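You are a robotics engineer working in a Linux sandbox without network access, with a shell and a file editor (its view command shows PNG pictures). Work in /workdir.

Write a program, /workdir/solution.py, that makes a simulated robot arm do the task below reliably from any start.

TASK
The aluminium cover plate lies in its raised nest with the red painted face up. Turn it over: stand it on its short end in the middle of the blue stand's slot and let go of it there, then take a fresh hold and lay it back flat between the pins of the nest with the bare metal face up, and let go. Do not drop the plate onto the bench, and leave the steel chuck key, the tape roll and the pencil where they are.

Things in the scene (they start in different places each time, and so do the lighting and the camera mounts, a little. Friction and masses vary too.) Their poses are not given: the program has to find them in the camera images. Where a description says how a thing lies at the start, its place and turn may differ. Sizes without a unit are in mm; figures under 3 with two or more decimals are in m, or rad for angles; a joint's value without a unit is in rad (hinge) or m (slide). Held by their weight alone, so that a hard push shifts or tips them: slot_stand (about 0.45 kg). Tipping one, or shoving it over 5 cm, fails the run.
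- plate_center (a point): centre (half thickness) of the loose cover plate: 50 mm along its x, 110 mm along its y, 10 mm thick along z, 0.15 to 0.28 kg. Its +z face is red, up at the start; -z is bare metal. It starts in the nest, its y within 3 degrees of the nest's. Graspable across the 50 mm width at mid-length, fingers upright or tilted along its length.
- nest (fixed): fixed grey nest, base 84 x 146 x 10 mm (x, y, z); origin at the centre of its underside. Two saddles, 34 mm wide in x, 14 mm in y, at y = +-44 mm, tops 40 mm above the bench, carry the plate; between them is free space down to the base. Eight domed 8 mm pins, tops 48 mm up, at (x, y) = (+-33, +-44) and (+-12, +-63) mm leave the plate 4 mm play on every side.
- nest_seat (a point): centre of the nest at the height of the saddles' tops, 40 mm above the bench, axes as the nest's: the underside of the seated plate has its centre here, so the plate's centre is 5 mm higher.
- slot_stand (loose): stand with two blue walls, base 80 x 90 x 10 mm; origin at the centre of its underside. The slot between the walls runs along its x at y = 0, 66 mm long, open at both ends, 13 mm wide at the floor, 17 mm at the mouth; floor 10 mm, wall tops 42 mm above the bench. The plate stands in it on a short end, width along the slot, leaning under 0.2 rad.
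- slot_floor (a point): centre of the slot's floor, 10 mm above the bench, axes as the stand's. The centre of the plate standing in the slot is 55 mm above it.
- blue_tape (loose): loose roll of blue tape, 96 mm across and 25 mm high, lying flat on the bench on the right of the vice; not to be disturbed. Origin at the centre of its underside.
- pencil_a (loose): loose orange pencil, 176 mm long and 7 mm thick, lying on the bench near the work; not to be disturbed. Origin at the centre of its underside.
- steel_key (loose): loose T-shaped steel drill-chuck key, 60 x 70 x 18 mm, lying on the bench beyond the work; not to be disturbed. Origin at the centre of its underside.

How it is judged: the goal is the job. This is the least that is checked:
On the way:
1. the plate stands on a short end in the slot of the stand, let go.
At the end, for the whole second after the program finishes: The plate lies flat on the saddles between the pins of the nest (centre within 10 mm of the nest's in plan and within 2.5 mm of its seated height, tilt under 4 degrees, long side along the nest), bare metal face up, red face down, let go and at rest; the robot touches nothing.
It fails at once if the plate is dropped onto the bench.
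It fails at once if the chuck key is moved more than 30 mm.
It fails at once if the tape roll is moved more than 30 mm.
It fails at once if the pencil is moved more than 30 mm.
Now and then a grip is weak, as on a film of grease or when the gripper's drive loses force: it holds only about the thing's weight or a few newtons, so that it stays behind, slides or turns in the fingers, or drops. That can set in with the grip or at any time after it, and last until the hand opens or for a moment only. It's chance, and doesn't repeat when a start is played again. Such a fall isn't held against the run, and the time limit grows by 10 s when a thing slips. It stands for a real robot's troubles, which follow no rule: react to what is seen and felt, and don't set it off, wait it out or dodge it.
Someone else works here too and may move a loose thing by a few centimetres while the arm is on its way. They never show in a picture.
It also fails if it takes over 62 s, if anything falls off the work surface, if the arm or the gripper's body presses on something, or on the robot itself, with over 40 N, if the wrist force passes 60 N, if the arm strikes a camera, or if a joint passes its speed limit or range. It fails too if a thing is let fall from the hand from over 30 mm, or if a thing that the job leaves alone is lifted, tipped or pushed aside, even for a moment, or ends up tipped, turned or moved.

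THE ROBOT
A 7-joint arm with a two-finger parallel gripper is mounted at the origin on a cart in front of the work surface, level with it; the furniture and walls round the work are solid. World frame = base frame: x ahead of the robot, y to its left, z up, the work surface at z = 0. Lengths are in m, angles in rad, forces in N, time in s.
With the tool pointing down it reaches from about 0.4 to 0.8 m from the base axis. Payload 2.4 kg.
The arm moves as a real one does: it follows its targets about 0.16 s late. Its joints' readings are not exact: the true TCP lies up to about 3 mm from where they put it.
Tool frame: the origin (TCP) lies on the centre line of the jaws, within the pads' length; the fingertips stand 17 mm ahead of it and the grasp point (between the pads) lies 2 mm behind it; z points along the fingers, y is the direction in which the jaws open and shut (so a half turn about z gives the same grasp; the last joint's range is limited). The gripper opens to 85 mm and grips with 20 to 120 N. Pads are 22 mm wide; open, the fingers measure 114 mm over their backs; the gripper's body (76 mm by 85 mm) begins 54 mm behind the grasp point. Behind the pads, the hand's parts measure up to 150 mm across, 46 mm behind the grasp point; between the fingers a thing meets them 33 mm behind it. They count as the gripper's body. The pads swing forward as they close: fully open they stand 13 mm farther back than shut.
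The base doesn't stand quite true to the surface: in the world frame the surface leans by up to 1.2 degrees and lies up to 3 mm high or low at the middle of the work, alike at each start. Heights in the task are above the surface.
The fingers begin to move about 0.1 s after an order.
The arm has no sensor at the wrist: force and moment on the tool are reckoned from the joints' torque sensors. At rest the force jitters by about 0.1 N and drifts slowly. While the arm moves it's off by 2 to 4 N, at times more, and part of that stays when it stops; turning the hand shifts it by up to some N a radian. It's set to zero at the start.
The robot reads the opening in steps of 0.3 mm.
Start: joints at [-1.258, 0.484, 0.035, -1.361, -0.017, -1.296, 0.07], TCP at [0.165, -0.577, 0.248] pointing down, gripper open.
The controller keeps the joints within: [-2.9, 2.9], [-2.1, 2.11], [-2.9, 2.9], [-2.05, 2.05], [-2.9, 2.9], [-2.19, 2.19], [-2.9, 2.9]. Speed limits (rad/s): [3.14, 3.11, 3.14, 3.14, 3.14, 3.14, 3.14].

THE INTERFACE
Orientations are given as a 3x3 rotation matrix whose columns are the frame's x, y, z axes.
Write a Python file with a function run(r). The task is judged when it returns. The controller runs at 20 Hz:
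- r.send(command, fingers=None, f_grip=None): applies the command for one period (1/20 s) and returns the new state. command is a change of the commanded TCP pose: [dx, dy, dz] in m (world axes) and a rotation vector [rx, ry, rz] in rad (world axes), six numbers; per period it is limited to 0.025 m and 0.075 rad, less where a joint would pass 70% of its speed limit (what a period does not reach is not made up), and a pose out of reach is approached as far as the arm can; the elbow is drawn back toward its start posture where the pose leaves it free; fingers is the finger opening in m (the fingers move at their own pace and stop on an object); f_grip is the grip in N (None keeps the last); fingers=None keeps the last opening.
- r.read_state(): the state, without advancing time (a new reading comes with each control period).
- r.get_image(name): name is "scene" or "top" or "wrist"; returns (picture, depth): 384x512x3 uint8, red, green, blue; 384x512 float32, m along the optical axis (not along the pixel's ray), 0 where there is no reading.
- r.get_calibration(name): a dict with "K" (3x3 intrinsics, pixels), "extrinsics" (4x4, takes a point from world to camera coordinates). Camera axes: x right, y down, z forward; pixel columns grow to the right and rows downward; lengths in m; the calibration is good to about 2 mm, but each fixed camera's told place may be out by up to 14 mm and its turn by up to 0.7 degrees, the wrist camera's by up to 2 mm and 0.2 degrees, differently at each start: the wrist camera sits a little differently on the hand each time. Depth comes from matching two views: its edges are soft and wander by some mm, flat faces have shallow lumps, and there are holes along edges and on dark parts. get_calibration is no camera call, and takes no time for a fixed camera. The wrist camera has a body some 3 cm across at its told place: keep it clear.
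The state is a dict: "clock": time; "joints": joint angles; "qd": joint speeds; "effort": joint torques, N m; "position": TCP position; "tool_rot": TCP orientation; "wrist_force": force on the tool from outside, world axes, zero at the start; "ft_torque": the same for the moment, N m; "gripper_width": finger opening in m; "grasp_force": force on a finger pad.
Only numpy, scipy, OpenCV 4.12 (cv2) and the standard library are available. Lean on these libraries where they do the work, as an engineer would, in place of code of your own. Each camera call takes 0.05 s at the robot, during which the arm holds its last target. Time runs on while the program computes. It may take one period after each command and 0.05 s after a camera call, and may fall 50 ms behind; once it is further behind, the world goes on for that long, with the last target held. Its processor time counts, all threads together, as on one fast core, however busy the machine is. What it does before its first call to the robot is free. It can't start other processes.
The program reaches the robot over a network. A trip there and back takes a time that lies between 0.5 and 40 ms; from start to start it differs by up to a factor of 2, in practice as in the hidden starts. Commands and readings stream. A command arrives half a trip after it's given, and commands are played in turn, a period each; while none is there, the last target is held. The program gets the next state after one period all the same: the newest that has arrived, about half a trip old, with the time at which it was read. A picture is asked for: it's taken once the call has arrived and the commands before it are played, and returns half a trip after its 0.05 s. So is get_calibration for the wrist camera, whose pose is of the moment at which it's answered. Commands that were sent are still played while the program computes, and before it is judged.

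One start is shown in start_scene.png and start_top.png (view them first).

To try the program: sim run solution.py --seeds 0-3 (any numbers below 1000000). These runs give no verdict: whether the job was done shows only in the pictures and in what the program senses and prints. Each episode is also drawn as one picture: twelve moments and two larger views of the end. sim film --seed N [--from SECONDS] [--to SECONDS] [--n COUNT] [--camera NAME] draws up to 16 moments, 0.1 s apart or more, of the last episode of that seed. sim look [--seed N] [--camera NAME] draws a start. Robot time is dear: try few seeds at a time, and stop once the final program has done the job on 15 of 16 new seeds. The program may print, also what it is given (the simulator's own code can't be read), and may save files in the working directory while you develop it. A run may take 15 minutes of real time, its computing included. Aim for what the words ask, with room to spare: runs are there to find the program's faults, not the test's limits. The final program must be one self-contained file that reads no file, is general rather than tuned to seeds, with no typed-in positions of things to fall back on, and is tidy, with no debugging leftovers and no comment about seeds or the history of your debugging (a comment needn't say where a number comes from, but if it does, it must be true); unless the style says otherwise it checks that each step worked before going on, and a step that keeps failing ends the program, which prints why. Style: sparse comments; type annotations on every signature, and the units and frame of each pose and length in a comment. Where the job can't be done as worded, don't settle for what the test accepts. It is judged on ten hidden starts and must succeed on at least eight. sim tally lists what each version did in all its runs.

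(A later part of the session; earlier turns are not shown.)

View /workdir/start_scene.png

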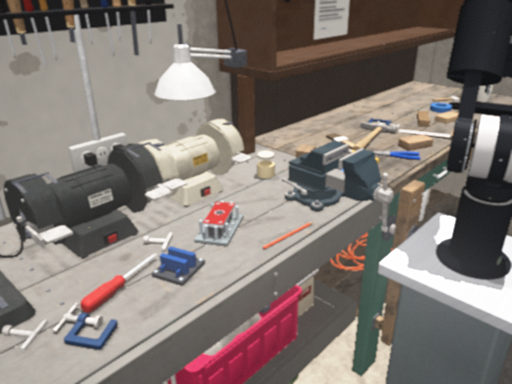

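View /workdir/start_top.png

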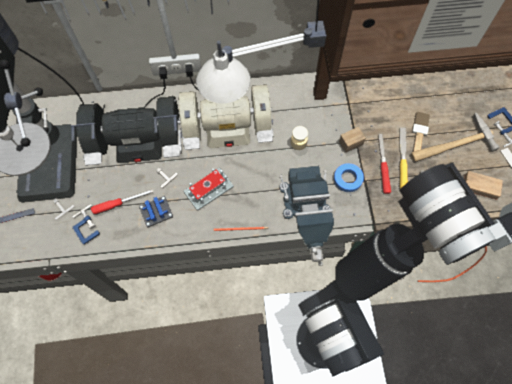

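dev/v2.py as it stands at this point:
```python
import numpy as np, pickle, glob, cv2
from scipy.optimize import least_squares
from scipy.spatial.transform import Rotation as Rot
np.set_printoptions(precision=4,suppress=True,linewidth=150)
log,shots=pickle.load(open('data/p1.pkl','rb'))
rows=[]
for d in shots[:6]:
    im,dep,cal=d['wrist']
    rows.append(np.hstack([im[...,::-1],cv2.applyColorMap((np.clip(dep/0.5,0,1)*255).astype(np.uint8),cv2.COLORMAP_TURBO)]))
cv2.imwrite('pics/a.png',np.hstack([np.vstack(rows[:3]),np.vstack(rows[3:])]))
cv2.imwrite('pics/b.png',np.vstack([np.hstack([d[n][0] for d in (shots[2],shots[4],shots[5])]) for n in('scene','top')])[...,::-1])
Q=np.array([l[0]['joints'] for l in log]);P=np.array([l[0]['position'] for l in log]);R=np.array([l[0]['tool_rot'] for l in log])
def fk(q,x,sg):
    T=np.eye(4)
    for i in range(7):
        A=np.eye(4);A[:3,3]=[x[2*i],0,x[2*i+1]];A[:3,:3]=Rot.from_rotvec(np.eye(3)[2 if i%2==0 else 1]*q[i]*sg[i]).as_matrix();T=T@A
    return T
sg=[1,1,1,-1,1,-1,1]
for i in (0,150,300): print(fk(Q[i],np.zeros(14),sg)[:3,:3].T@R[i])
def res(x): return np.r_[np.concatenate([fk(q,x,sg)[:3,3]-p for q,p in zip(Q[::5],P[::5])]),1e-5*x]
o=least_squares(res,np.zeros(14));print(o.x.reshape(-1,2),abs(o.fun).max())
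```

```bash
cd /workdir; cat > solution.py <<'E'
"""Turn the cover plate over: nest -> slot of the stand -> fresh hold -> nest.

Lengths are in m, angles in rad, forces in N, times in s. A pose is a 4x4 matrix; the comment
on it names the frame that it is given in. The hand holds the plate across its width with the
fingers tilted along its length, so that each of the two carries turns it by a quarter turn.
"""
from __future__ import annotations

from dataclasses import dataclass
from itertools import product
from typing import Any, Callable

import cv2
import numpy as np
from scipy.optimize import least_squares
from scipy.spatial import cKDTree
from scipy.spatial.transform import Rotation

Array = np.ndarray
Shape = Callable[[Array], Array]  # points in the body's own frame, m -> signed distance, m

PERIOD = 0.05  # s
PLATE_HALF = np.array([0.025, 0.055, 0.005])  # m, plate frame
PLATE_CORNERS = np.array(list(product((-1, 1), repeat=3))) * PLATE_HALF  # m, plate frame
SEAT_HEIGHT = 0.045  # m, centre of the seated plate along the nest's z
SLOT_HEIGHT = 0.065  # m, centre of the standing plate along the stand's z
HOVER = {"slot": 0.055, "nest": 0.040}  # m along world z, above the place
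ENTRY = {"slot": 0.036, "nest": 0.012}  # m along world z, where the plate nears walls or pins
PICK_HOVER = 0.07  # m along world z, above the hold
SURVEY_HEIGHT = 0.21  # m, world z of the TCP
OPENING = 0.074  # m between the pads
GRIP = 70.0  # N
TRIES = 3

# Arm: offset of each joint in the frame of the one before (m), and its axis in its own frame.
LINKS = np.array([[0, 0, 0], [0, 0, 0.2676], [0, 0.0764, 0], [0, 0, 0.4398],
                  [0, -0.0644, 0], [0, 0, 0.4066], [0, -0.0463, 0]])
AXES = np.array([[0, 0, 1], [0, 1, 0], [0, 0, 1], [0, -1, 0], [0, 0, 1], [0, -1, 0], [0, 0, 1.0]])
TOOL_MOUNT = np.array([[-1, 0, 0, 0], [0, -1, 0, 0], [0, 0, 1, 0.2974], [0, 0, 0, 1]])  # last link
JOINT_RANGE = np.array([2.9, 2.1, 2.9, 2.05, 2.9, 2.19, 2.9])  # rad
# Collision spheres: link (7 is the tool), centre in its frame, radius and wanted clearance, m.
SPHERES = np.array(
    [[4, 0, 0, z, 0.047, 0.04] for z in (0.15, 0.2, 0.25, 0.3, 0.35)]
    + [[5, 0, y, 0, 0.039, 0.04] for y in (-0.045, 0, 0.045)]
    + [[7, 0, 0, z, 0.033, 0.03] for z in (-0.26, -0.22, -0.18)]
    + [[7, 0, 0, z, 0.043, 0.025] for z in (-0.145, -0.12, -0.095)]
    + [[7, 0.075, 0, -0.1255, 0.022, 0.025]]
    + [[7, 0, y, -0.068, 0.019, 0.012] for y in (-0.058, -0.03, 0, 0.03, 0.058)]
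    + [[7, x, s * y, z, 0.004, 0.004] for x in (-0.007, 0.007) for s in (-1, 1)
       for y, z in ((0.03, 0.009), (0.04, 0.005), (0.03, -0.005), (0.047, -0.015), (0.047, -0.035))])


class Failure(Exception):
    """The job cannot go on."""


class Setback(Exception):
    """A step went wrong; the plate has to be found anew."""


# ---- Geometry ----

def pose(position: Any = (0, 0, 0), rotvec: Any = (0, 0, 0)) -> Array:
    """Pose from a position (m) and a rotation vector (rad), both in the parent frame."""
    result = np.eye(4)
    result[:3, :3] = Rotation.from_rotvec(np.array(rotvec, float)).as_matrix()
    result[:3, 3] = position
    return result


def local(frame: Array, points: Array) -> Array:
    """World points (m) in the frame with this world pose."""
    return (points - frame[:3, 3]) @ frame[:3, :3]


def relative(frame: Array, other: Array) -> Array:
    """The pose `other` in `frame`; both are given in the same parent frame."""
    return np.linalg.inv(frame) @ other


def raised(frame: Array, height: float) -> Array:
    """A world pose shifted by `height` (m) along world z."""
    return pose((0, 0, height)) @ frame


def gap(a: Array, b: Array) -> tuple[float, float]:
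    """Distance (m) and angle (rad) between two poses in the same frame."""
    step = relative(a, b)
    return float(np.linalg.norm(step[:3, 3])), float(Rotation.from_matrix(step[:3, :3]).magnitude())


def thin(items: Array, count: int) -> Array:
    return items if len(items) <= count else items[np.linspace(0, len(items) - 1, count).astype(int)]


def box_distance(points: Array, centre: Any, half: Any) -> Array:
    """Signed distance to a box; all in m, in the frame that the box is square to."""
    x, y, z = (np.abs(points[..., i] - centre[i]) - half[i] for i in range(3))
    outside = np.sqrt(np.maximum(x, 0) ** 2 + np.maximum(y, 0) ** 2 + np.maximum(z, 0) ** 2)
    return outside + np.minimum(np.maximum(np.maximum(x, y), z), 0)


def plate_shape(points: Array) -> Array:
    # m, plate frame
    return box_distance(points, (0, 0, 0), PLATE_HALF)


def nest_shape(points: Array) -> Array:
    # m, nest frame
    p = np.concatenate([np.abs(points[..., :2]), points[..., 2:]], -1)
    dome = np.maximum(p[..., 2] - 0.044, 0) ** 2
    pins = [np.sqrt((p[..., 0] - x) ** 2 + (p[..., 1] - y) ** 2 + dome) - 0.004
            for x, y in ((0.033, 0.044), (0.012, 0.063))]
    return np.minimum.reduce([box_distance(p, (0, 0, 0.005), (0.042, 0.073, 0.005)),
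                              box_distance(p, (0, 0.044, 0.02), (0.017, 0.007, 0.02)), *pins])


def stand_shape(points: Array) -> Array:
    # m, stand frame: base, ribs and outward leaning walls
    p = np.concatenate([np.abs(points[..., :2]), points[..., 2:]], -1)
    base = box_distance(p, (0, 0, 0.005), (0.04, 0.045, 0.005))
    ribs = box_distance(p, (0.02, 0.027, 0.017), (0.0025, 0.0085, 0.007))
    p[..., 1] -= (p[..., 2] - 0.01) / 16
    return np.minimum.reduce([base, ribs, box_distance(p, (0, 0.0125, 0.026), (0.033, 0.006, 0.016))])


# ---- Kinematics ----

def link_frames(joints: Array) -> Array:
    """World poses of the seven links and the tool, for each row of joint angles (rad)."""
    steps = np.tile(np.eye(4), (len(joints), 8, 1, 1))
    turns = Rotation.from_rotvec((joints[:, :, None] * AXES).reshape(-1, 3))
    steps[:, :7, :3, :3] = turns.as_matrix().reshape(-1, 7, 3, 3)
    steps[:, :7, :3, 3] = LINKS
    steps[:, 7] = TOOL_MOUNT
    for i in range(1, 8):
        steps[:, i] = steps[:, i - 1] @ steps[:, i]
    return steps


def solve_joints(tools: Array, home: Array) -> tuple[Array, Array]:
    """Joint angles (rad) for world tool poses with the elbow as at `home`, and which are reached."""
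    free = [0, 1, 3, 4, 5]
    joints = np.tile(home, (len(tools), 1))
    wrist = tools[:, :3, 3] - TOOL_MOUNT[2, 3] * tools[:, :3, 2]
    joints[:, 0] = np.arctan2(wrist[:, 1], wrist[:, 0])
    for _ in range(10):
        frames = link_frames(joints)
        tip, direction = frames[:, 7, :3, 3], frames[:, 7, :3, 2]
        axes = np.einsum("nkij,kj->nki", frames[:, free, :3, :3], AXES[free])
        jacobian = np.concatenate([np.cross(axes, tip[:, None] - frames[:, free][:, :, :3, 3]),
                                   0.3 * np.cross(axes, direction[:, None])], -1)
        error = np.concatenate([tools[:, :3, 3] - tip, 0.3 * (tools[:, :3, 2] - direction)], -1)
        normal = jacobian @ jacobian.transpose(0, 2, 1) + 1e-4 * np.eye(5)
        joints[:, free] += np.clip(np.linalg.solve(normal, jacobian @ error[..., None])[..., 0], -0.4, 0.4)
    x_axis = np.einsum("nij,ni->nj", link_frames(joints)[:, 7, :3, :3], tools[:, :3, 0])
    joints[:, 6] = (joints[:, 6] + np.arctan2(x_axis[:, 1], x_axis[:, 0]) + np.pi) % (2 * np.pi) - np.pi
    return joints, np.linalg.norm(error, axis=1) < 0.001


def sweep(start: Array, end: Array, rise: float, inward: float, count: int,
          home: Array) -> tuple[Array, Array, Array]:
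    """Tool poses (world) round the base, bowed up and toward the base (m); their joints and reach."""
    t = np.linspace(0, 1, count)[:, None]
    ends = [np.array([np.hypot(*p[:2]), np.arctan2(p[1], p[0]), p[2]]) for p in (start[:3, 3], end[:3, 3])]
    radius, azimuth, height = ((1 - t) * ends[0] + t * ends[1] + 4 * t * (1 - t) * [-inward, 0, rise]).T
    direction = (1 - t) * start[:3, 2] + t * end[:3, 2]
    direction /= np.linalg.norm(direction, axis=1, keepdims=True)
    tools = np.tile(end, (count, 1, 1))
    tools[:, :3, 3] = np.c_[radius * np.cos(azimuth), radius * np.sin(azimuth), height]
    tools[:, :3, 2] = direction
    tools[0] = start
    joints, reached = solve_joints(tools, home)
    joints[:, 6] = np.linspace(joints[0, 6], joints[-1, 6], count)
    tools[1:-1, :3, :3] = link_frames(joints)[1:-1, 7, :3, :3]
    return tools, joints, reached


# ---- Seeing ----

@dataclass
class View:
    points: Array  # per pixel, m, world
    valid: Array
    red: Array
    blue: Array
    intrinsics: Array
    camera: Array  # pose, world


def make_view(picture: Array, depth: Array, calibration: dict, step: float) -> View:
    """Pixels next to a depth step of over `step` (m along the optical axis) are left out."""
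    k, camera = calibration["K"], np.linalg.inv(calibration["extrinsics"])
    rows, columns = np.indices(depth.shape, dtype=np.float32)
    rays = np.stack([(columns - k[0, 2]) / k[0, 0], (rows - k[1, 2]) / k[1, 1], np.ones_like(rows)], -1)
    points = cv2.transform(rays.astype(np.float32) * depth[..., None], camera[:3])
    kernel = np.ones((3, 3), np.uint8)
    spread = cv2.dilate(depth, kernel) - cv2.erode(np.where(depth > 0, depth, np.float32(99)), kernel)
    hue, saturation, value = cv2.split(cv2.cvtColor(picture, cv2.COLOR_RGB2HSV))
    vivid = (saturation > 100) & (value > 35)
    return View(points, (depth > 0) & (spread < step), vivid & ((hue < 7) | (hue > 171)),
                vivid & (hue > 98) & (hue < 122), k, camera)


def mask_hand(view: View, tool: Array, opening: float) -> None:
    """Drop the pixels that show the hand, at this world pose and opening (m)."""
    x, y, z = cv2.split(cv2.transform(view.points, np.linalg.inv(tool)[:3]))  # m, tool frame
    x, y = np.abs(x), np.abs(y)
    fingers = (x < 0.016) & (y > opening / 2 - 0.002) & (z < 0.02)
    body = ((x < 0.025) & (z < -0.037)) | ((x < 0.045) & (z < -0.054))
    view.valid &= ~((fingers | body) & (y < 0.085))


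def patches(view: View, mask: Array, closing: int, least: int) -> list[Array]:
    """World points (m) of each connected patch of at least `least` pixels."""
    joined = cv2.morphologyEx(mask.astype(np.uint8), cv2.MORPH_CLOSE, np.ones((closing, closing), np.uint8))
    count, labels = cv2.connectedComponents(joined)
    labels, points = labels[mask], view.points[mask]
    return [points[labels == i] for i in np.flatnonzero(np.bincount(labels, minlength=count) >= least)]


def footprint(points: Array) -> tuple[Array, Array]:
    """Pose (y along the long side) and size (m) of the xy rectangle round points, in their frame."""
    centre, size, degrees = cv2.minAreaRect(points[:, :2].astype(np.float32))
    yaw = np.radians(degrees) + (np.pi / 2 if size[0] > size[1] else 0)
    return pose((*centre, np.median(points[:, 2])), (0, 0, yaw)), np.sort(size)


def spot(view: View, colour: Array, size: tuple[float, float], height: float) -> list[Array]:
    """Rough world poses of coloured patches of about this size and world z (m), best first."""
    found = []
    for points in patches(view, colour & view.valid & (np.abs(view.points[..., 2] - height) < 0.05), 7, 50):
        place, measured = footprint(points)
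        area = len(points) * (local(view.camera, place[:3, 3])[2] / view.intrinsics[0, 0]) ** 2
        misfit = np.abs(np.log((measured + 1e-3) / size)).sum() + max(0, np.log(0.5 * np.prod(size) / area))
        found.append((misfit, place))
    return [place for misfit, place in sorted(found, key=lambda item: item[0]) if misfit < 1.0]


def fit_bench(view: View, around: Array) -> Array:
    """World pose of the bench's surface, z up, under the world point `around` (m)."""
    points = view.points[::4, ::4][view.valid[::4, ::4]] - [*around[:2], 0]
    points = points[(np.abs(points[:, 2]) < 0.02) & (np.linalg.norm(points[:, :2], axis=1) < 0.25)]
    design = np.c_[points[:, :2], np.ones(len(points))]
    plane = least_squares(lambda w: design @ w - points[:, 2], [0, 0, np.median(points[:, 2])],
                          loss="cauchy", f_scale=0.001).x
    return pose((*around[:2], plane[2]), (plane[1], -plane[0], 0))


def fit_fixture(points: Array, shape: Shape, guess: Array, gates: tuple[float, ...]) -> tuple[Array, int]:
    """World pose of an upright body from world points within the gates (m), and the points on it."""
    for gate in gates:
        own = local(guess, points)  # m, frame of the guess
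        own = thin(own[np.abs(shape(own)) < gate], 1200)
        if len(own) < 60:
            return guess, 0

        def residuals(x: Array) -> Array:
            return np.r_[shape(local(pose(x[:3], (0, 0, x[3])), own)), 0.3 * x * [1, 1, 1, 0.05]]

        x = least_squares(residuals, np.zeros(4), loss="soft_l1", f_scale=gate / 5,
                          x_scale=[1e-3, 1e-3, 1e-3, 0.02], ftol=1e-3, max_nfev=12).x
        guess = guess @ pose(x[:3], (0, 0, x[3]))
    return guess, int(np.sum(np.abs(shape(local(guess, points))) < 0.002))


def project(view: View, points: Array) -> Array:
    """Pixels of world points (m)."""
    image = local(view.camera, points) @ view.intrinsics.T
    return image[:, :2] / np.maximum(image[:, 2:], 0.02)


def outline_distance(outline: Array, pixels: Array) -> Array:
    """Signed distance in pixels to a convex outline as ordered by cv2.convexHull."""
    edges = np.roll(outline, -1, 0) - outline
    normals = edges[:, ::-1] * [1, -1] / (np.linalg.norm(edges, axis=1, keepdims=True) + 1e-9)
    return (normals @ pixels.T - np.sum(normals * outline, 1, keepdims=True)).max(0)


def fit_plate(view: View, guess: Array, others: Shape) -> tuple[Array, float] | None:
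    """World pose of the plate (z red) near a guess, and its misfit; None if it is not there.

    Its points have to lie on its faces, and what lies beyond it outside its outline.
    `others` gives the distance of world points from all else that is known (m).
    """
    seen = project(view, local(np.linalg.inv(guess), PLATE_CORNERS * [1.6, 1.5, 2]))
    low, high = np.clip([seen.min(0), seen.max(0)], 0, view.valid.shape[::-1]).astype(int)
    index = thin(np.argwhere(view.valid[low[1]:high[1], low[0]:high[0]]) + low[::-1], 14000)
    pixels, points = index[:, ::-1].astype(float), view.points[tuple(index.T)]
    elsewhere = others(points)
    for gate in (0.010, 0.005, 0.003, None):
        own, eye = local(guess, points), local(guess, view.camera[:3, 3])  # m, plate frame
        distance = np.abs(plate_shape(own))
        on = (distance < (gate or 0.0025)) & ((elsewhere > 0.004) | (distance < elsewhere))
        beyond = ~on & (np.sign(eye[2]) * own[:, 2] < 0.002)
        if on.sum() < 150:
            return None
        corners = project(view, local(np.linalg.inv(guess), PLATE_CORNERS))
        hull = cv2.convexHull(corners.astype(np.float32), returnPoints=False)[:, 0]
        margin = outline_distance(corners[hull], pixels)
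        if gate is None:
            break
        surface = thin(own[on], 700)
        rim = thin(np.flatnonzero((on & (margin > -4)) | (beyond & (margin < 4))), 700)
        side, pixel_size = np.where(on[rim], 1, -1), np.linalg.norm(eye) / view.intrinsics[0, 0]

        def residuals(x: Array) -> Array:
            shift = pose(x[:3], x[3:])
            outline = project(view, local(np.linalg.inv(guess @ shift), PLATE_CORNERS[hull]))
            wrong = np.maximum(side * outline_distance(outline, pixels[rim]) + 1.5, 0) * pixel_size
            return np.r_[plate_shape(local(shift, surface)), wrong, 0.3 * x[:3], 0.02 * x[3:]]

        x = least_squares(residuals, np.zeros(6), loss="soft_l1", f_scale=gate / 4,
                          x_scale=[1e-3] * 3 + [0.02] * 3, ftol=3e-3, max_nfev=8).x
        guess = guess @ pose(x[:3], x[3:])
    overhang = ((distance > 0.004) & (elsewhere > 0.005) & (np.abs(own[:, 2]) < 0.007)
                & (np.abs(own[:, 0]) < 0.04) & (np.abs(own[:, 1]) < 0.08))
    misfit = (np.sum(beyond & (margin < -2)) + overhang.sum()) / on.sum()
    if misfit > 0.06 or on.sum() < 0.3 * np.sum(margin < 0) or np.ptp(own[on, 0]) < 0.04:
        return None
    face = on & np.all(np.abs(own[:, :2]) < PLATE_HALF[:2] - 0.003, axis=1)
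    if face.sum() > 150 and (view.red[tuple(index[face].T)].mean() > 0.4) != (eye[2] > 0):
        guess = guess @ pose(rotvec=(0, np.pi, 0))
    return guess, float(misfit)


def search_plate(view: View, others: Shape, around: Array, reach: float) -> Array | None:
    """World pose of the plate, however it lies, within `reach` (m) of the world point `around`."""
    mask = view.valid & (np.linalg.norm(view.points - around.astype(np.float32), axis=-1) < reach)
    mask[mask] = others(view.points[mask]) > 0.005
    guesses = []
    for points in patches(view, mask, 1, 300):
        points = thin(points, 1500).astype(float)
        neighbours = cKDTree(points).query(thin(points, 24), 40)[1]
        planes = [(points[n].mean(0), np.linalg.svd(points[n] - points[n].mean(0))[2][2]) for n in neighbours]
        centre, normal = max(planes, key=lambda p: np.sum(np.abs((points - p[0]) @ p[1]) < 0.002))
        for _ in range(3):
            face = points[np.abs((points - centre) @ normal) < 0.002]
            centre = face.mean(0)
            normal = np.linalg.svd(face - centre, full_matrices=False)[2][2]
        normal = normal * np.sign(normal @ (view.camera[:3, 3] - centre))
        plane = pose(centre, Rotation.align_vectors([normal], [[0, 0, 1]])[0].as_rotvec())
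        place, size = footprint(local(plane, face))
        if not (0.035 < size[0] < 0.065 and size[1] < 0.13):
            continue
        slack = max(0.0, PLATE_HALF[1] - size[1] / 2)  # m along the plate, hidden from view
        for yaw in (0, np.pi / 2) if size[1] < 0.06 else (0,):
            for along in (slack, -slack) if slack > 0.004 else (0,):
                shift = pose(rotvec=(0, 0, yaw)) @ pose((0, along, -PLATE_HALF[2]))
                guesses.append((slack, plane @ place @ shift))
    guesses.sort(key=lambda item: item[0])
    fits = [fit for _, guess in guesses[:4] if (fit := fit_plate(view, guess, others))]
    return min(fits, key=lambda fit: fit[1])[0] if fits else None


# ---- The work area ----

class Scene:
    """Bench, nest, stand and clutter: poses and points in the world frame, m."""

    def __init__(self, clutter: Array) -> None:
        self.bench = np.eye(4)
        self.nest: Array | None = None
        self.stand: Array | None = None
        self.tall = clutter
        self.clutter = cKDTree(clutter)

    def distance(self, points: Array) -> Array:
        """Distance (m) of world points from the bench, the nest and the stand."""
        result = local(self.bench, points)[..., 2]
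        for frame, shape in ((self.nest, nest_shape), (self.stand, stand_shape)):
            if frame is not None:
                result = np.minimum(result, shape(local(frame, points)))
        return result

    def note_clutter(self, view: View, plate: Array) -> None:
        """Add the small things in a wrist view, other than the plate at this world pose."""
        points = view.points[::2, ::2][view.valid[::2, ::2]]
        points = points[(self.distance(points) > 0.005) & (plate_shape(local(plate, points)) > 0.005)]
        points = points[cKDTree(points).query(points, 6)[0][:, -1] < 0.007]
        self.clutter = cKDTree(np.vstack([self.tall, points]))

    def update_nest(self, view: View, plate: Array | None) -> bool:
        """Refit the nest, leaving out the points on the plate (world pose)."""
        points = view.points[view.valid]
        points = points[box_distance(local(self.nest, points), (0, 0, 0.032), (0.045, 0.076, 0.025)) < 0]
        if plate is not None:
            points = points[plate_shape(local(plate, points)) > 0.002]
        nest, support = fit_fixture(points, nest_shape, self.nest, (0.006, 0.003))
        if support > max(300, 0.5 * len(points)):
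            self.nest = nest
            return True
        return False

    def update_stand(self, view: View, around: Array) -> bool:
        """Refit the stand, which may have been moved, near the world point `around` (m)."""
        points = view.points[view.valid & view.blue]
        points = points[np.linalg.norm(points[:, :2] - around[:2], axis=1) < 0.12]
        own = local(self.bench, points)  # m, bench frame
        points, tops = points[own[:, 2] > 0.02], own[np.abs(own[:, 2] - 0.041) < 0.006]
        if len(tops) < 60:
            return False
        place = footprint(tops)[0]
        place[2, 3] = 0
        guesses = [] if self.stand is None else [self.stand]
        guesses += [self.bench @ place @ pose((0, y, 0), (0, 0, yaw)) if yaw == 0 else
                    self.bench @ place @ pose(rotvec=(0, 0, yaw)) @ pose((0, y, 0))
                    for yaw, y in ((np.pi / 2, 0), (np.pi / 2, 0.014), (np.pi / 2, -0.014), (0, 0))]
        for guess in guesses:
            stand, support = fit_fixture(points, stand_shape, guess, (0.01, 0.003))
            if support > 0.85 * len(points):
                self.stand = stand
                return True
        return False

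    def places(self, kind: str, bare_up: bool = True) -> list[Array]:
        """World poses of the plate standing in the slot, or seated in the nest."""
        if kind == "slot":
            base = self.stand @ pose((0, 0, SLOT_HEIGHT))
            turns = [pose(rotvec=(angle, 0, 0)) for angle in (np.pi / 2, -np.pi / 2)]
        else:
            base = self.nest @ pose((0, 0, SEAT_HEIGHT))
            turns = [pose(rotvec=(0, np.pi * bare_up, 0))]
        return [base @ pose(rotvec=(0, 0, yaw)) @ turn for turn in turns for yaw in (0, np.pi)]

    def rests_in(self, kind: str, plate: Array) -> bool:
        """Whether the plate (world pose) stands mid-slot, or lies between the pins."""
        if kind == "slot":
            own = relative(self.stand, plate)
            x, y, z = own[:3, 3] - own[:3, 1] * np.sign(own[2, 1]) * PLATE_HALF[1]  # foot, m, stand frame
            return bool(abs(x) < 0.007 and abs(y) < 0.006 and abs(z - 0.01) < 0.007
                        and abs(own[2, 1]) > np.cos(0.19))
        own = relative(self.nest, plate)
        return bool(np.all(np.abs(own[:3, 3] - [0, 0, SEAT_HEIGHT]) < [0.006, 0.006, 0.002])
                    and abs(own[2, 2]) > np.cos(0.045) and abs(own[1, 1]) > np.cos(0.12))

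    def crowding(self, frames: Array, plate: Array | None = None) -> Array:
        """Cost of each set of world link poses for coming close; infinite on touching."""
        links = frames[:, SPHERES[:, 0].astype(int)]
        centres = np.einsum("nkij,kj->nki", links[..., :3, :3], SPHERES[:, 1:4]) + links[..., :3, 3]
        room = np.minimum(self.clutter.query(centres, distance_upper_bound=0.09)[0], self.distance(centres))
        if plate is not None:
            room = np.minimum(room, plate_shape(local(plate, centres)))
        room = room - SPHERES[:, 4]
        cost = 10 * np.sum(np.maximum(1 - room / SPHERES[:, 5], 0) ** 2, axis=1)
        return np.where(room.min(1) < 0, np.inf, cost)


# ---- Planning ----

@dataclass
class Goal:
    kind: str
    plate: Array  # pose, world
    cost: float


class Planner:
    def __init__(self, scene: Scene, home: Array) -> None:
        self.scene = scene
        self.home = home  # joints, rad

    def posture_cost(self, joints: Array, reached: Array, plate: Array | None = None) -> Array:
        """Cost of rows of joint angles (rad), with the plate lying at this world pose if given."""
        spare = np.minimum((JOINT_RANGE - np.abs(joints)).min(1), np.abs(joints[:, 3]) - 0.15)  # rad
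        cost = self.scene.crowding(link_frames(joints), plate) + 30 * np.maximum(0.4 - spare, 0) ** 2
        return np.where(reached & (spare > 0.05), cost, np.inf)

    def station_cost(self, tools: Array, hover: Any) -> tuple[Array, Array]:
        """Cost of working at world tool poses from `hover` (m) above them, and their joints."""
        above = tools.copy()
        above[:, 2, 3] += hover
        joints, reached = solve_joints(np.concatenate([tools, above]), self.home)
        return self.posture_cost(joints, reached).reshape(2, -1).max(0), joints[len(tools):]

    def place_cost(self, holds: Array, goals: list[Goal]) -> tuple[Array, Array]:
        """Cost and joints for each hold (tool pose, plate frame) at each goal."""
        tools = np.array([goal.plate for goal in goals])[None] @ holds[:, None]
        cost = np.full(tools.shape[:2], np.inf)
        joints = np.zeros((*cost.shape, 7))
        usable = tools[..., 2, 2] < -0.35
        if usable.any():
            hover = np.broadcast_to([HOVER[goal.kind] for goal in goals], cost.shape)
            cost[usable], joints[usable] = self.station_cost(tools[usable], hover[usable])
        blind = tools[..., 2, 0] > 0.2  # from the upper side of the hand the plate hides the place
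        return cost + 12 * blind + [goal.cost for goal in goals], joints

    def choose_hold(self, plate: Array, goals: list[Goal], now: Array) -> tuple[Array, Goal, float]:
        """Best hold (tool pose, plate frame) on the plate (world pose), its goal and its cost."""
        tidy = self.scene.rests_in("nest", plate) or self.scene.rests_in("slot", plate)
        shifts = [(0, 0)] if tidy else list(product((0, -0.02, 0.02), (0, 0.006, 0.0105)))  # m
        holds, cost = [], []
        for degrees, (along, back), yaw in product(range(-180, 180, 5 if tidy else 15), shifts, (1, -1)):
            if 35 <= abs(degrees + 90) <= 145 or 35 <= abs(degrees + 90) - 180:
                holds.append((along, np.radians(degrees), back, yaw * np.pi / 2))
        along, tilt, back, yaw = np.array(holds).T
        holds = np.tile(np.eye(4), (len(tilt), 1, 1))
        holds[:, :3, :3] = Rotation.from_euler("XZ", np.c_[tilt, yaw]).as_matrix()
        holds[:, :3, 3] = along[:, None] * [0, 1, 0] - back[:, None] * holds[:, :3, 2]
        cost = 100 * np.abs(along) + 150 * back + 200 * back * np.abs(np.sin(tilt))
        cost += 6 * np.cos(2 * tilt) ** 2 if tidy else 0
        downward = (plate @ holds)[:, 2, 2] < -0.4
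        holds, cost = holds[downward], cost[downward]
        if len(holds) == 0:
            return np.eye(4), goals[0], np.inf
        pick, pick_joints = self.station_cost(plate @ holds, PICK_HOVER)
        best = np.argsort(cost + pick)[:48]
        holds, cost, pick_joints = holds[best], (cost + pick)[best], pick_joints[best]
        place, place_joints = self.place_cost(holds, goals)
        travel = np.abs(pick_joints - now).max(1)[:, None] + np.abs(place_joints - pick_joints[:, None]).max(2)
        total = cost[:, None] + place + 0.5 * travel
        i, j = np.unravel_index(np.argmin(total), total.shape)
        return holds[i], goals[j], float(total[i, j])

    def route(self, start: Array, end: Array, plate: Array | None, hold: Array | None) -> tuple[Array, Array]:
        """Tool poses (world) and joints of a clear way between two world tool poses.

        The plate lies at `plate` (world pose), or is carried at `hold` (tool pose, plate frame).
        """
        best, least = None, np.inf
        for rise, inward in sorted(product((0, 0.03, 0.07, 0.13), (0, 0.04, 0.09)), key=sum):  # m
            detour = 20 * (rise + inward)
            if detour >= least:
                break
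            tools, joints, reached = sweep(start, end, rise, inward, 21, self.home)
            cost = self.posture_cost(joints, reached, plate)
            if hold is not None:
                edge = np.vstack([PLATE_CORNERS * [x, y, 1] for x, y in ((1, 1), (0, 1), (1, 0.5), (1, 0))])
                own = local(hold, edge)  # m, tool frame
                points = np.einsum("nij,kj->nki", tools[:, :3, :3], own) + tools[:, None, :3, 3]
                room = np.minimum(self.scene.distance(points), self.scene.clutter.query(points)[0]).min(1)
                cost += 30 * np.maximum(1 - room / 0.02, 0) ** 2
            if cost[1:-1].max() + detour < least:
                best, least = (rise, inward), cost[1:-1].max() + detour
        if best is None:
            raise Failure("there is no clear way for the arm")
        return sweep(start, end, *best, 41, self.home)[:2]


# ---- Moving ----

class Arm:
    def __init__(self, robot: Any) -> None:
        self.robot = robot
        self.state = robot.read_state()
        self.target = self.tool()  # pose, world
        self.carrying = False

    def tool(self) -> Array:
        """Measured pose of the tool, world."""
        result = pose(self.state["position"])
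        result[:3, :3] = self.state["tool_rot"]
        return result

    def holds_plate(self) -> bool:
        return abs(self.state["gripper_width"] - 2 * PLATE_HALF[0]) < 0.005

    def step(self, target: Array, fingers: float | None = None) -> None:
        """One period toward a world tool pose, with this opening (m)."""
        turn = Rotation.from_matrix(target[:3, :3] @ self.target[:3, :3].T).as_rotvec()
        self.state = self.robot.send(np.r_[target[:3, 3] - self.target[:3, 3], turn], fingers, GRIP)
        self.target = target

    def settle(self) -> None:
        """Wait for rest; later moves then count from where the tool really is."""
        for waited in range(20):
            before = self.tool()
            self.step(self.target)
            distance, angle = gap(before, self.tool())
            if waited >= 5 and distance < 1.5e-4 and angle < 6e-4:
                break
        self.target = self.tool()

    def set_fingers(self, opening: float) -> None:
        """Move the fingers toward `opening` (m) until they stop."""
        for waited in range(30):
            before = self.state["gripper_width"]
            self.step(self.target, opening)
            if waited >= 6 and abs(self.state["gripper_width"] - before) < 2e-4:
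                break

    def follow(self, tools: Array, durations: Array, ramp: float, force_limit: float) -> bool:
        """Run through world tool poses, a duration (s) apart; False if stopped by a force (N)."""
        times = np.r_[0, np.cumsum(np.maximum(durations, 1e-6))]
        count = int(np.ceil(times[-1] / PERIOD))
        window = np.hanning(max(1, round(ramp / PERIOD)) + 2)[1:-1]
        progress = np.cumsum(np.convolve(np.ones(count), window))
        baseline = self.state["wrist_force"]
        for where in np.interp(progress / progress[-1] * times[-1], times, np.arange(len(tools))):
            i = min(int(where), len(tools) - 2)
            leg = relative(tools[i], tools[i + 1])
            turn = Rotation.from_matrix(leg[:3, :3]).as_rotvec()
            self.step(tools[i] @ pose((where - i) * leg[:3, 3], (where - i) * turn))
            if np.linalg.norm(self.state["wrist_force"] - baseline) > force_limit:
                self.step(self.tool())
                return False
            if self.carrying and not self.holds_plate():
                raise Setback("the plate slipped out of the fingers")
        return True

    def line(self, end: Array, speed: float, force_limit: float, ramp: float = 0.25) -> bool:
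        """Straight to a world tool pose at `speed` (m/s); False if stopped by a force (N)."""
        distance, angle = gap(self.target, end)
        return self.follow(np.array([self.target, end]), np.array([max(distance / speed, angle / 0.5)]),
                           ramp, force_limit)

    def travel(self, tools: Array, joints: Array) -> bool:
        """Along a planned route of world tool poses and their joints (rad)."""
        legs = np.array([gap(a, b) for a, b in zip(tools, tools[1:])])
        speed, turn_rate = (0.25, 1.2) if self.carrying else (0.42, 1.35)  # m/s, rad/s
        durations = np.max([legs[:, 0] / speed, legs[:, 1] / turn_rate,
                            np.abs(np.diff(joints, axis=0)).max(1) / 1.5], axis=0)
        return self.follow(tools, durations, 0.5, 25.0)

    def look(self) -> View:
        self.settle()
        picture, depth = self.robot.get_image("wrist")
        view = make_view(picture, depth, self.robot.get_calibration("wrist"), 0.014)
        mask_hand(view, self.tool(), self.state["gripper_width"])
        return view


# ---- The job ----

class Job:
    def __init__(self, robot: Any) -> None:
        self.arm = Arm(robot)
        self.overview = [make_view(*robot.get_image(name), robot.get_calibration(name), 0.05)
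                         for name in ("top", "scene")]
        self.scene = Scene(np.vstack([self.standing_things(view) for view in self.overview]))
        self.planner = Planner(self.scene, np.array(self.arm.state["joints"]))
        self.plate: Array | None = None  # pose, world, while it is let go
        self.hold: Array | None = None  # tool pose, plate frame, while it is held
        self.stood = False

    def report(self, text: str) -> None:
        print(f"{self.arm.state['clock']:5.1f} s  {text}")

    def standing_things(self, view: View) -> Array:
        """World points (m) of what rises from the bench within reach, other than the arm."""
        points = view.points[view.valid]
        points = points[(points[:, 2] > 0.05) & (points[:, 2] < 0.8) & (np.hypot(*points[:, :2].T) < 1.15)]
        points = points[np.unique(np.floor(points / 0.008) @ [1, 1e3, 1e6], return_index=True)[1]]
        origins = link_frames(np.array([self.arm.state["joints"]]))[0, :, :3, 3]
        skeleton = np.linspace(origins[:-1], origins[1:], 10).reshape(-1, 3)
        points = points[cKDTree(skeleton).query(points)[0] > 0.19]
        return points[cKDTree(points).query(points, 5)[0][:, -1] < 0.02]

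    def go(self, end: Array) -> None:
        """Travel to a world tool pose."""
        distance, angle = gap(self.arm.target, end)
        if distance < 0.02 and angle < 0.1:
            arrived = self.arm.line(end, 0.08, 20.0)
        else:
            arrived = self.arm.travel(*self.planner.route(self.arm.target, end, self.plate, self.hold))
        if not arrived:
            raise Failure("the arm met something on its way")

    def look_down(self, centre: Array, heading: Array) -> View:
        """View from above a world point (m), the tool's x near this world direction or its reverse."""
        tools = np.array([
            pose((*centre[:2] * (1 - inward / np.linalg.norm(centre[:2])), SURVEY_HEIGHT),
                 (0, 0, np.arctan2(heading[1], heading[0]) + turn)) @ pose((0.01, 0, 0), (np.pi, 0, 0))
            for inward in (0, 0.06, 0.12, -0.06) for turn in (0, np.pi)])
        cost = self.planner.station_cost(tools, 0)[0] + np.add.outer([0, 1, 2, 2], [0, 3]).ravel()
        self.go(tools[np.argmin(cost)])
        return self.arm.look()

    def survey(self) -> None:
        """Find the plate, the nest and the stand: roughly from above, then with the wrist camera."""
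        scene, top = self.scene, self.overview[0]
        plates = spot(top, top.red, (0.055, 0.11), 0.05)
        if not plates:
            raise Failure("the red plate is not in sight")
        rough = plates[0]
        stands = [place[:3, 3] for place in spot(top, top.blue, (0.066, 0.072), 0.03)
                  if np.linalg.norm(place[:3, 3] - rough[:3, 3]) < 0.45]
        for stand in stands[:TRIES]:
            heading = rough[:3, 1] * np.sign(rough[:3, 1] @ (rough[:3, 3] - stand))
            view = self.look_down(stand, heading)
            scene.bench = fit_bench(view, stand)
            if scene.update_stand(view, stand):
                break
        else:
            raise Failure("the blue stand is not in sight")
        view = self.look_down(rough[:3, 3], heading)
        scene.bench = fit_bench(view, rough[:3, 3])
        self.plate = search_plate(view, scene.distance, rough[:3, 3], 0.12)
        if self.plate is None:
            raise Failure("the plate is not in the wrist camera's view")
        own = relative(scene.bench, self.plate)
        scene.nest = scene.bench @ pose((*own[:2, 3], 0), (0, 0, np.arctan2(-own[0, 1], own[1, 1])))
        if not scene.update_nest(view, self.plate):
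            raise Failure("there is no nest under the plate")
        scene.tall = np.vstack([self.aligned_things(fixed, stand) for fixed in self.overview])
        scene.note_clutter(view, self.plate)

    def aligned_things(self, view: View, stand: Array) -> Array:
        """Clutter (world, m) from a fixed camera, shifted to agree with the wrist camera on the plate."""
        points, face = self.standing_things(view), view.points[view.valid & view.red]
        face = face[plate_shape(local(self.plate, face)) < 0.03]
        if len(face) > 100:
            points = points + (self.plate[:3, 3] + [0, 0, PLATE_HALF[2]] - np.median(face, axis=0))
        near = cKDTree([self.plate[:2, 3], stand[:2]]).query(points[:, :2])[0] < 0.1
        return points[~(near & (points[:, 2] < 0.09))]

    def sight_plate(self, view: View, guess: Array, reach: float) -> Array | None:
        """World pose of the plate at a guessed world pose, or within `reach` (m) of it."""
        fit = fit_plate(view, guess, self.scene.distance)
        return fit[0] if fit else search_plate(view, self.scene.distance, guess[:3, 3], reach)

    def refresh(self, view: View, plate: Array) -> None:
        """Refit whichever of nest and stand is close to the plate (world pose)."""
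        if np.linalg.norm(plate[:2, 3] - self.scene.stand[:2, 3]) < 0.09:
            self.scene.update_stand(view, self.scene.stand[:3, 3])
        if np.linalg.norm(plate[:2, 3] - self.scene.nest[:2, 3]) < 0.06:
            self.scene.update_nest(view, plate)

    def recover(self) -> None:
        """Clear the hand and find the plate wherever it has come to rest."""
        arm, scene = self.arm, self.scene
        arm.carrying, self.hold, self.plate = False, None, None
        arm.set_fingers(OPENING)
        arm.settle()
        here, heading = arm.tool()[:3, 3], np.cross(arm.tool()[:3, 1], [0, 0, -1])
        arm.line(raised(arm.target, max(0.0, 0.13 - here[2])), 0.15, 25.0)
        for centre in (here, scene.stand[:3, 3], scene.nest[:3, 3]):
            view = self.look_down(centre, heading)
            scene.update_stand(view, scene.stand[:3, 3])
            self.plate = search_plate(view, scene.distance, np.r_[centre[:2], 0.03], 0.25)
            if self.plate is not None:
                self.refresh(view, self.plate)
                scene.note_clutter(view, self.plate)
                return
        raise Failure("the plate is lost from sight")

    def goals(self) -> list[Goal]:
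        """Where the plate may be put next; a detour costs more."""
        seated = [Goal("nest", place, 0 if self.stood else 60) for place in self.scene.places("nest")]
        standing = [Goal("slot", place, 40 if self.stood else 0) for place in self.scene.places("slot")]
        return seated + standing + [Goal("nest", place, 80) for place in self.scene.places("nest", False)]

    def plan(self) -> tuple[Array, list[Goal]]:
        """The next hold (tool pose, plate frame) and the goals, with the carry after it counted in."""
        goals, now = self.goals(), self.arm.state["joints"]
        if self.scene.rests_in("nest", self.plate):
            goals = [goal for goal in goals if goal.kind == "slot"]
        elif self.scene.rests_in("slot", self.plate):
            goals = [goal for goal in goals if goal.kind == "nest" and goal.cost == 0]
        onward: dict[bool, float] = {}
        for goal in goals:
            if goal.kind == "slot":
                side = bool(goal.plate[:3, 2] @ self.scene.stand[:3, 1] > 0)
                if side not in onward:
                    last = [Goal("nest", place, 0) for place in self.scene.places("nest")]
                    onward[side] = min(self.planner.choose_hold(goal.plate, last, now)[2], 100)
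        for goal in goals:
            if goal.kind == "slot":
                goal.cost += onward[bool(goal.plate[:3, 2] @ self.scene.stand[:3, 1] > 0)] - min(onward.values())
        hold, _, cost = self.planner.choose_hold(self.plate, goals, now)
        if not np.isfinite(cost):
            raise Failure("there is no clear hold on the plate as it lies")
        return hold, goals

    def pick(self, hold: Array) -> None:
        """Take the plate at this tool pose (plate frame), and lift it clear."""
        arm = self.arm
        for _ in range(TRIES):
            tool = self.plate @ hold
            self.go(raised(tool, PICK_HOVER))
            view = arm.look()
            self.refresh(view, self.plate)
            seen = self.sight_plate(view, self.plate, 0.15)
            if seen is None:
                raise Setback("the plate is not where it was")
            seen = min((seen @ pose(rotvec=(0, 0, yaw)) for yaw in (0, np.pi)), key=lambda p: gap(p, self.plate)[1])
            (distance, angle), self.plate = gap(self.plate, seen), seen
            if angle > 0.5:
                raise Setback("the plate has turned")
            if distance < 0.008 and angle < 0.1:
                break
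        else:
            raise Setback("the plate keeps moving")
        tool = self.plate @ hold
        if not (arm.line(raised(tool, 0.02), 0.1, 12.0) and arm.line(tool, 0.04, 10.0)):
            raise Setback("the fingers met something on the way to the plate")
        arm.settle()
        arm.set_fingers(0.0)
        if not arm.holds_plate() or arm.state["grasp_force"] < 0.3 * GRIP:
            raise Setback("the grip did not take")
        self.hold, self.plate, arm.carrying = relative(self.plate, arm.tool()), None, True
        lifted = arm.line(raised(tool, 0.055), 0.08, 20.0)
        before = self.hold
        if not (lifted and self.sight_hold(arm.look()) and gap(before, self.hold)[0] < 0.012):
            self.put_down(tool)
            raise Setback("the plate did not come up with the hand")

    def sight_hold(self, view: View) -> bool:
        """Measure how the plate sits in the hand."""
        tool = self.arm.tool()
        plate = self.sight_plate(view, tool @ np.linalg.inv(self.hold), 0.13)
        if plate is None or plate_shape(local(plate, tool[:3, 3])) > 0.025:
            return False
        self.hold = min((relative(plate @ pose(rotvec=(0, 0, yaw)), tool) for yaw in (0, np.pi)),
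                        key=lambda hold: gap(hold, self.hold)[1])
        return True

    def put_down(self, tool: Array) -> None:
        """Lower the held plate toward a world tool pose until it touches."""
        self.arm.line(tool, 0.025, 7.0)

    def place(self, goals: list[Goal]) -> None:
        """Carry the plate to the best of the goals, seat it and let go."""
        arm, scene, goal = self.arm, self.scene, None
        for _ in range(2 * TRIES):
            if goal is None:
                cost, joints = self.planner.place_cost(self.hold[None], goals)
                cost = cost[0] + 0.5 * np.abs(joints[0] - arm.state["joints"]).max(1)
                if not np.isfinite(cost.min()):
                    raise Failure("the plate cannot be put down as it sits in the hand")
                goal = goals[int(np.argmin(cost))]
            planned = goal.plate @ self.hold
            self.go(raised(planned, HOVER[goal.kind]))
            view = arm.look()
            if not self.sight_hold(view):
                self.put_down(planned)
                raise Setback("the plate is not seen in the hand")
            if goal.kind == "nest":
                scene.update_nest(view, arm.tool() @ np.linalg.inv(self.hold))
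            elif not scene.update_stand(view, scene.stand[:3, 3]):
                self.find_stand()
                goal, goals = None, self.goals()
                continue
            goal.plate = min(scene.places(goal.kind, goal.plate[2, 2] < 0), key=lambda p: gap(p, goal.plate)[1])
            distance, angle = gap(planned, goal.plate @ self.hold)
            if distance > 0.012 or angle > 0.1:
                self.report(f"plate or {goal.kind} shifted by {1000 * distance:.0f} mm, {angle:.2f} rad")
                goal, goals = None, self.goals()
            elif self.seat(goal):
                return
        raise Failure("the plate will not go into its place")

    def find_stand(self) -> None:
        """Look for the stand from farther off."""
        self.go(raised(self.arm.target, 0.05))
        if not self.scene.update_stand(self.arm.look(), self.scene.stand[:3, 3]):
            raise Failure("the stand is lost from sight")

    def seat(self, goal: Goal) -> bool:
        """Lower the plate into its place and let go; if it is not seen there, lift it out again."""
        arm = self.arm
        tool = goal.plate @ self.hold  # pose, world
        if (arm.line(raised(tool, ENTRY[goal.kind]), 0.05, 10.0)
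                and arm.line(raised(tool, 0.004), 0.025, 7.0)):
            arm.line(raised(tool, -0.003), 0.008, 4.0, PERIOD)
        view = arm.look()
        self.sight_hold(view)
        plate = arm.tool() @ np.linalg.inv(self.hold)  # pose, world
        self.refresh(view, plate)
        seated = self.scene.rests_in(goal.kind, plate)
        if seated:
            arm.carrying, self.hold, self.plate = False, None, plate
            arm.set_fingers(OPENING)
        else:
            self.report(f"the plate is not down in the {goal.kind}")
        if not arm.line(raised(tool, PICK_HOVER if seated else HOVER[goal.kind]), 0.1, 20.0):
            raise Failure("the hand is caught")
        return seated

    def check_place(self) -> None:
        view = self.arm.look()
        self.refresh(view, self.plate)
        self.plate = self.sight_plate(view, self.plate, 0.15)
        if self.plate is None:
            raise Setback("the plate is not where it was let go")

    def finished(self) -> bool:
        if not self.stood and self.scene.rests_in("slot", self.plate):
            self.stood = True
            self.report("the plate stands in the slot, let go")
        return self.stood and self.scene.rests_in("nest", self.plate) and self.plate[2, 2] < 0

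    def work(self) -> None:
        self.arm.step(self.arm.target, OPENING)
        self.survey()
        for _ in range(2 + 2 * TRIES):
            try:
                hold, goals = self.plan()
                self.pick(hold)
                self.place(goals)
                self.check_place()
            except Setback as setback:
                self.report(str(setback))
                self.recover()
            if self.finished():
                self.report("done: the plate lies in the nest, bare face up")
                return
        raise Failure("the plate is still not turned over after repeated tries")


def run(r: Any) -> None:
    job = Job(r)
    try:
        job.work()
    except Failure as failure:
        job.report(f"stopped: {failure}")
E
cat > dev/t1.py <<'E'
import sys,pickle,time,glob; sys.path.insert(0,'/workdir')
import numpy as np, solution as S
np.set_printoptions(precision=4,suppress=True,linewidth=150)
def fmt(T): return str(np.round(T[:3,3]*1000,1))+str(np.round(S.Rotation.from_matrix(T[:3,:3]).as_euler('xyz',degrees=True),1))
for f in sorted(glob.glob('data/p0_*')):
    d=pickle.load(open(f,'rb'));v=S.make_view(*d['top'],0.05)
    print([fmt(p) for p in S.spot(v,v.red,(0.055,0.11),0.05)],[fmt(p) for p in S.spot(v,v.blue,(0.066,0.072),0.03)])
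log,shots=pickle.load(open('data/p1.pkl','rb'))
sc=S.Scene(np.zeros((1,3)))
for d in shots:
    t=time.time();v=S.make_view(*d['wrist'],0.014);T=S.pose(d['s']['position']);T[:3,:3]=d['s']['tool_rot'];S.mask_hand(v,T,d['s']['gripper_width']);t1=time.time()
    if d['tag']=='over': sc.bench=S.fit_bench(v,np.array([.49,.21,0]));print(fmt(sc.bench))
    p=S.search_plate(v,sc.distance,np.array([.49,.21,.05]),.12);t2=time.time()
    print(d['tag'],None if p is None else fmt(p),t1-t,t2-t1)
    if p is not None:
        if sc.nest is None:
            own=S.relative(sc.bench,p);sc.nest=sc.bench@S.pose((*own[:2,3],0),(0,0,np.arctan2(-own[0,1],own[1,1])))
        t=time.time();print('  nest',sc.update_nest(v,p),fmt(sc.nest),fmt(S.relative(sc.nest,p)),time.time()-t)
    t=time.time();ok=sc.update_stand(v,np.array([.5,.42,0]));print('  stand',ok,ok and fmt(sc.stand),time.time()-t)
    q,ok=S.solve_joints(T[None],log[0][0]['joints']);print('  ',q[0],ok,d['s']['joints'])
E
OMP_NUM_THREADS=1 python3 dev/t1.py
```

```text
['[421.7 515.6  47.5][ 0.   0.  33.4]', '[488.2 658.6  19.4][ 0.   0.  14.9]'] ['[438.6 308.   21.1][  0.    0.  107.5]', '[409.2 723.1  11.8][  0.    0.  118.1]', '[ 469.6 -144.     8.5][ 0.   0.  56.1]']
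['[449.5 208.1  58.1][0.  0.  9.1]', '[506.5 640.8  38. ][ 0.   0.  18.5]', '[ 507.  -286.5   21. ][ 0.   0.  82.4]'] ['[435.  470.3  44.7][ 0.   0.  98.9]', '[430.2 706.1  29.8][  0.    0.  119.3]', '[ 502.7 -155.6   29.7][ 0.   0.  76.1]']
['[505.4 207.   49.1][ 0.   0.  11.6]', '[505.1 635.6  27.4][ 0.   0.  10.9]', '[ 496.6 -294.3   11.1][ 0.   0.  81.9]'] ['[504.3 424.3  35.1][  0.    0.  116.1]', '[430.3 700.7  17.4][  0.    0.  116.3]', '[ 490.7 -166.4   19.3][ 0.   0.  66.3]']
['[406.4 449.8  56.3][ 0.   0.  17.7]', '[494.6 627.8  24.8][ 0.   0.  17.7]', '[ 495.3 -302.2   15.6][ 0.  0. 85.]'] ['[469.4 240.6  35.6][ 0.   0.  97.7]', '[416.7 690.8  18.9][  0.    0.  119.5]', '[ 494.  -161.7   25.8][ 0.   0.  72.4]']
['[474.8 239.6  50.4][ 0.   0.  18.5]', '[490.5 638.1  24.8][0.  0.  8.6]'] ['[486.4 444.4  32.7][ 0.   0.  15.8]', '[416.9 702.7  14.5][  0.   0. 119.]', '[ 473.3 -149.8   21.8][ 0.  0. 81.]']
['[460.1 397.7  43.3][ 0.   0.  10.9]', '[492.7 631.9  21.4][ 0.   0.  10.8]'] ['[549.9 242.2  21.3][ 0.   0.  95.8]', '[420.4 697.   13.6][  0.    0.  118.8]', '[ 498.  -160.    11.9][ 0.   0.  52.5]']
['[482.6 266.3  35.9][0.  0.  6.7]', '[487.8 636.9  15.2][0.  0.  8.3]'] ['[456.2 416.6  18.4][  0.    0.  102.9]', '[412.2 703.6   6.7][  0.    0.  119.6]', '[ 487.6 -165.1    5.7][ 0.  0. 54.]']
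['[463.8 463.2  57.4][ 0.   0.  12.1]', '[494.6 641.2  34.8][ 0.  0. 13.]', '[ 500.4 -285.2   21.6][ 0.   0.  83.3]'] ['[490.4 254.4  39.6][ 0.   0.  26.1]', '[418.2 704.5  26. ][  0.   0. 119.]', '[ 671.6 -738.4   12.1][  0.    0.  106.7]', '[ 532.6 -159.    28.8][ 0.   0.  55.5]']
[490.  210.    4.7][ 0.9 -0.2 -0. ]
over [485.4 211.1  49.7][ 0.7 -0.2  7.6] 0.03456473350524902 0.07838726043701172
  nest True [484.2 209.6   4.8][ 0.8 -0.2  6. ] [ 1.5  2.1 44.9][-0.1  0.   1.5] 0.044873952865600586
  stand True [491.5 426.3   7.1][  -0.7    0.5 -155.6] 0.02288031578063965
   [ 0.5075  0.4143  0.0354 -1.5904 -0.0181 -1.1378  2.0691] [ True] [ 0.3615  0.3837  0.2275 -1.6336 -0.0956 -1.1357  2.1357]
low [485.2 210.3  49.8][ 0.8 -0.4  7.6] 0.01916360855102539 0.06276321411132812
  nest True [483.7 209.6   4.9][ 0.8 -0.2  6. ] [ 1.8  1.1 44.9][-0.1 -0.2  1.6] 0.037134647369384766
  stand False False 0.0007071495056152344
   [ 0.4325  0.4638  0.0354 -1.714  -0.0213 -0.966   1.9973] [ True] [ 0.369   0.4493  0.1184 -1.7337 -0.0645 -0.9642  2.0342]
pre [484.9 210.1  50. ][ 0.9 -0.   7.5] 0.01305079460144043 0.05104327201843262
  nest True [483.2 209.4   5.1][ 0.8 -0.2  6.4] [ 2.   1.2 44.9][0.1 0.2 1. ] 0.030505895614624023
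  stand False False 0.0006434917449951172
   [ 0.7965  0.873   0.0354 -1.3455 -0.5565 -1.5463  2.5463] [ True] [ 0.8494  0.8919 -0.0537 -1.3249 -0.5022 -1.5258  2.5075]
stand None 0.018088579177856445 0.020037412643432617
  stand True [490.6 426.5   7. ][  -0.7    0.5 -154.9] 0.01844334602355957
   [ 0.7319  0.6956  0.0354 -1.3197 -0.0279 -1.1264  1.9917] [ True] [ 0.6759  0.6798  0.1256 -1.343  -0.0902 -1.124   2.0341]
stand- None 0.014600753784179688 0.008481502532958984
  stand True [491.  426.2   6.2][  -0.7    0.5 -155.5] 0.02164316177368164
   [ 0.3798  0.7226  0.0354 -1.4316  0.8676 -1.1243  1.1759] [ True] [ 0.1289  0.6846  0.4181 -1.5186  0.633  -0.9948  1.313 ]
stand+ [486.  209.9  49.2][1.1 0.3 7.7] 0.013359785079956055 0.054467201232910156
  nest True [484.1 209.5   4.5][ 0.8 -0.2  6.3] [ 2.1  0.9 44.7][0.3 0.5 1.4] 0.03706049919128418
  stand True [490.3 426.1   7.2][  -0.7    0.5 -155. ] 0.014164924621582031
   [ 1.0144  1.1045  0.0354 -0.8329 -0.6211 -1.7406  2.3254] [ True] [ 1.0587  1.1297 -0.0823 -0.8039 -0.5308 -1.7205  2.286 ]
shut [486.1 209.9  49.4][1.1 0.4 7.6] 0.015143632888793945 0.04670119285583496
  nest True [484.2 209.5   4.6][ 0.8 -0.2  6.3] [ 2.1  0.9 44.7][0.2 0.6 1.4] 0.029471158981323242
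  stand True [490.5 426.1   7.3][  -0.7    0.5 -155.3] 0.011833667755126953
   [ 1.0149  1.1055  0.0354 -0.8326 -0.6195 -1.7407  2.3253] [ True] [ 1.0644  1.1341 -0.0968 -0.8    -0.5178 -1.7185  2.2808]
```

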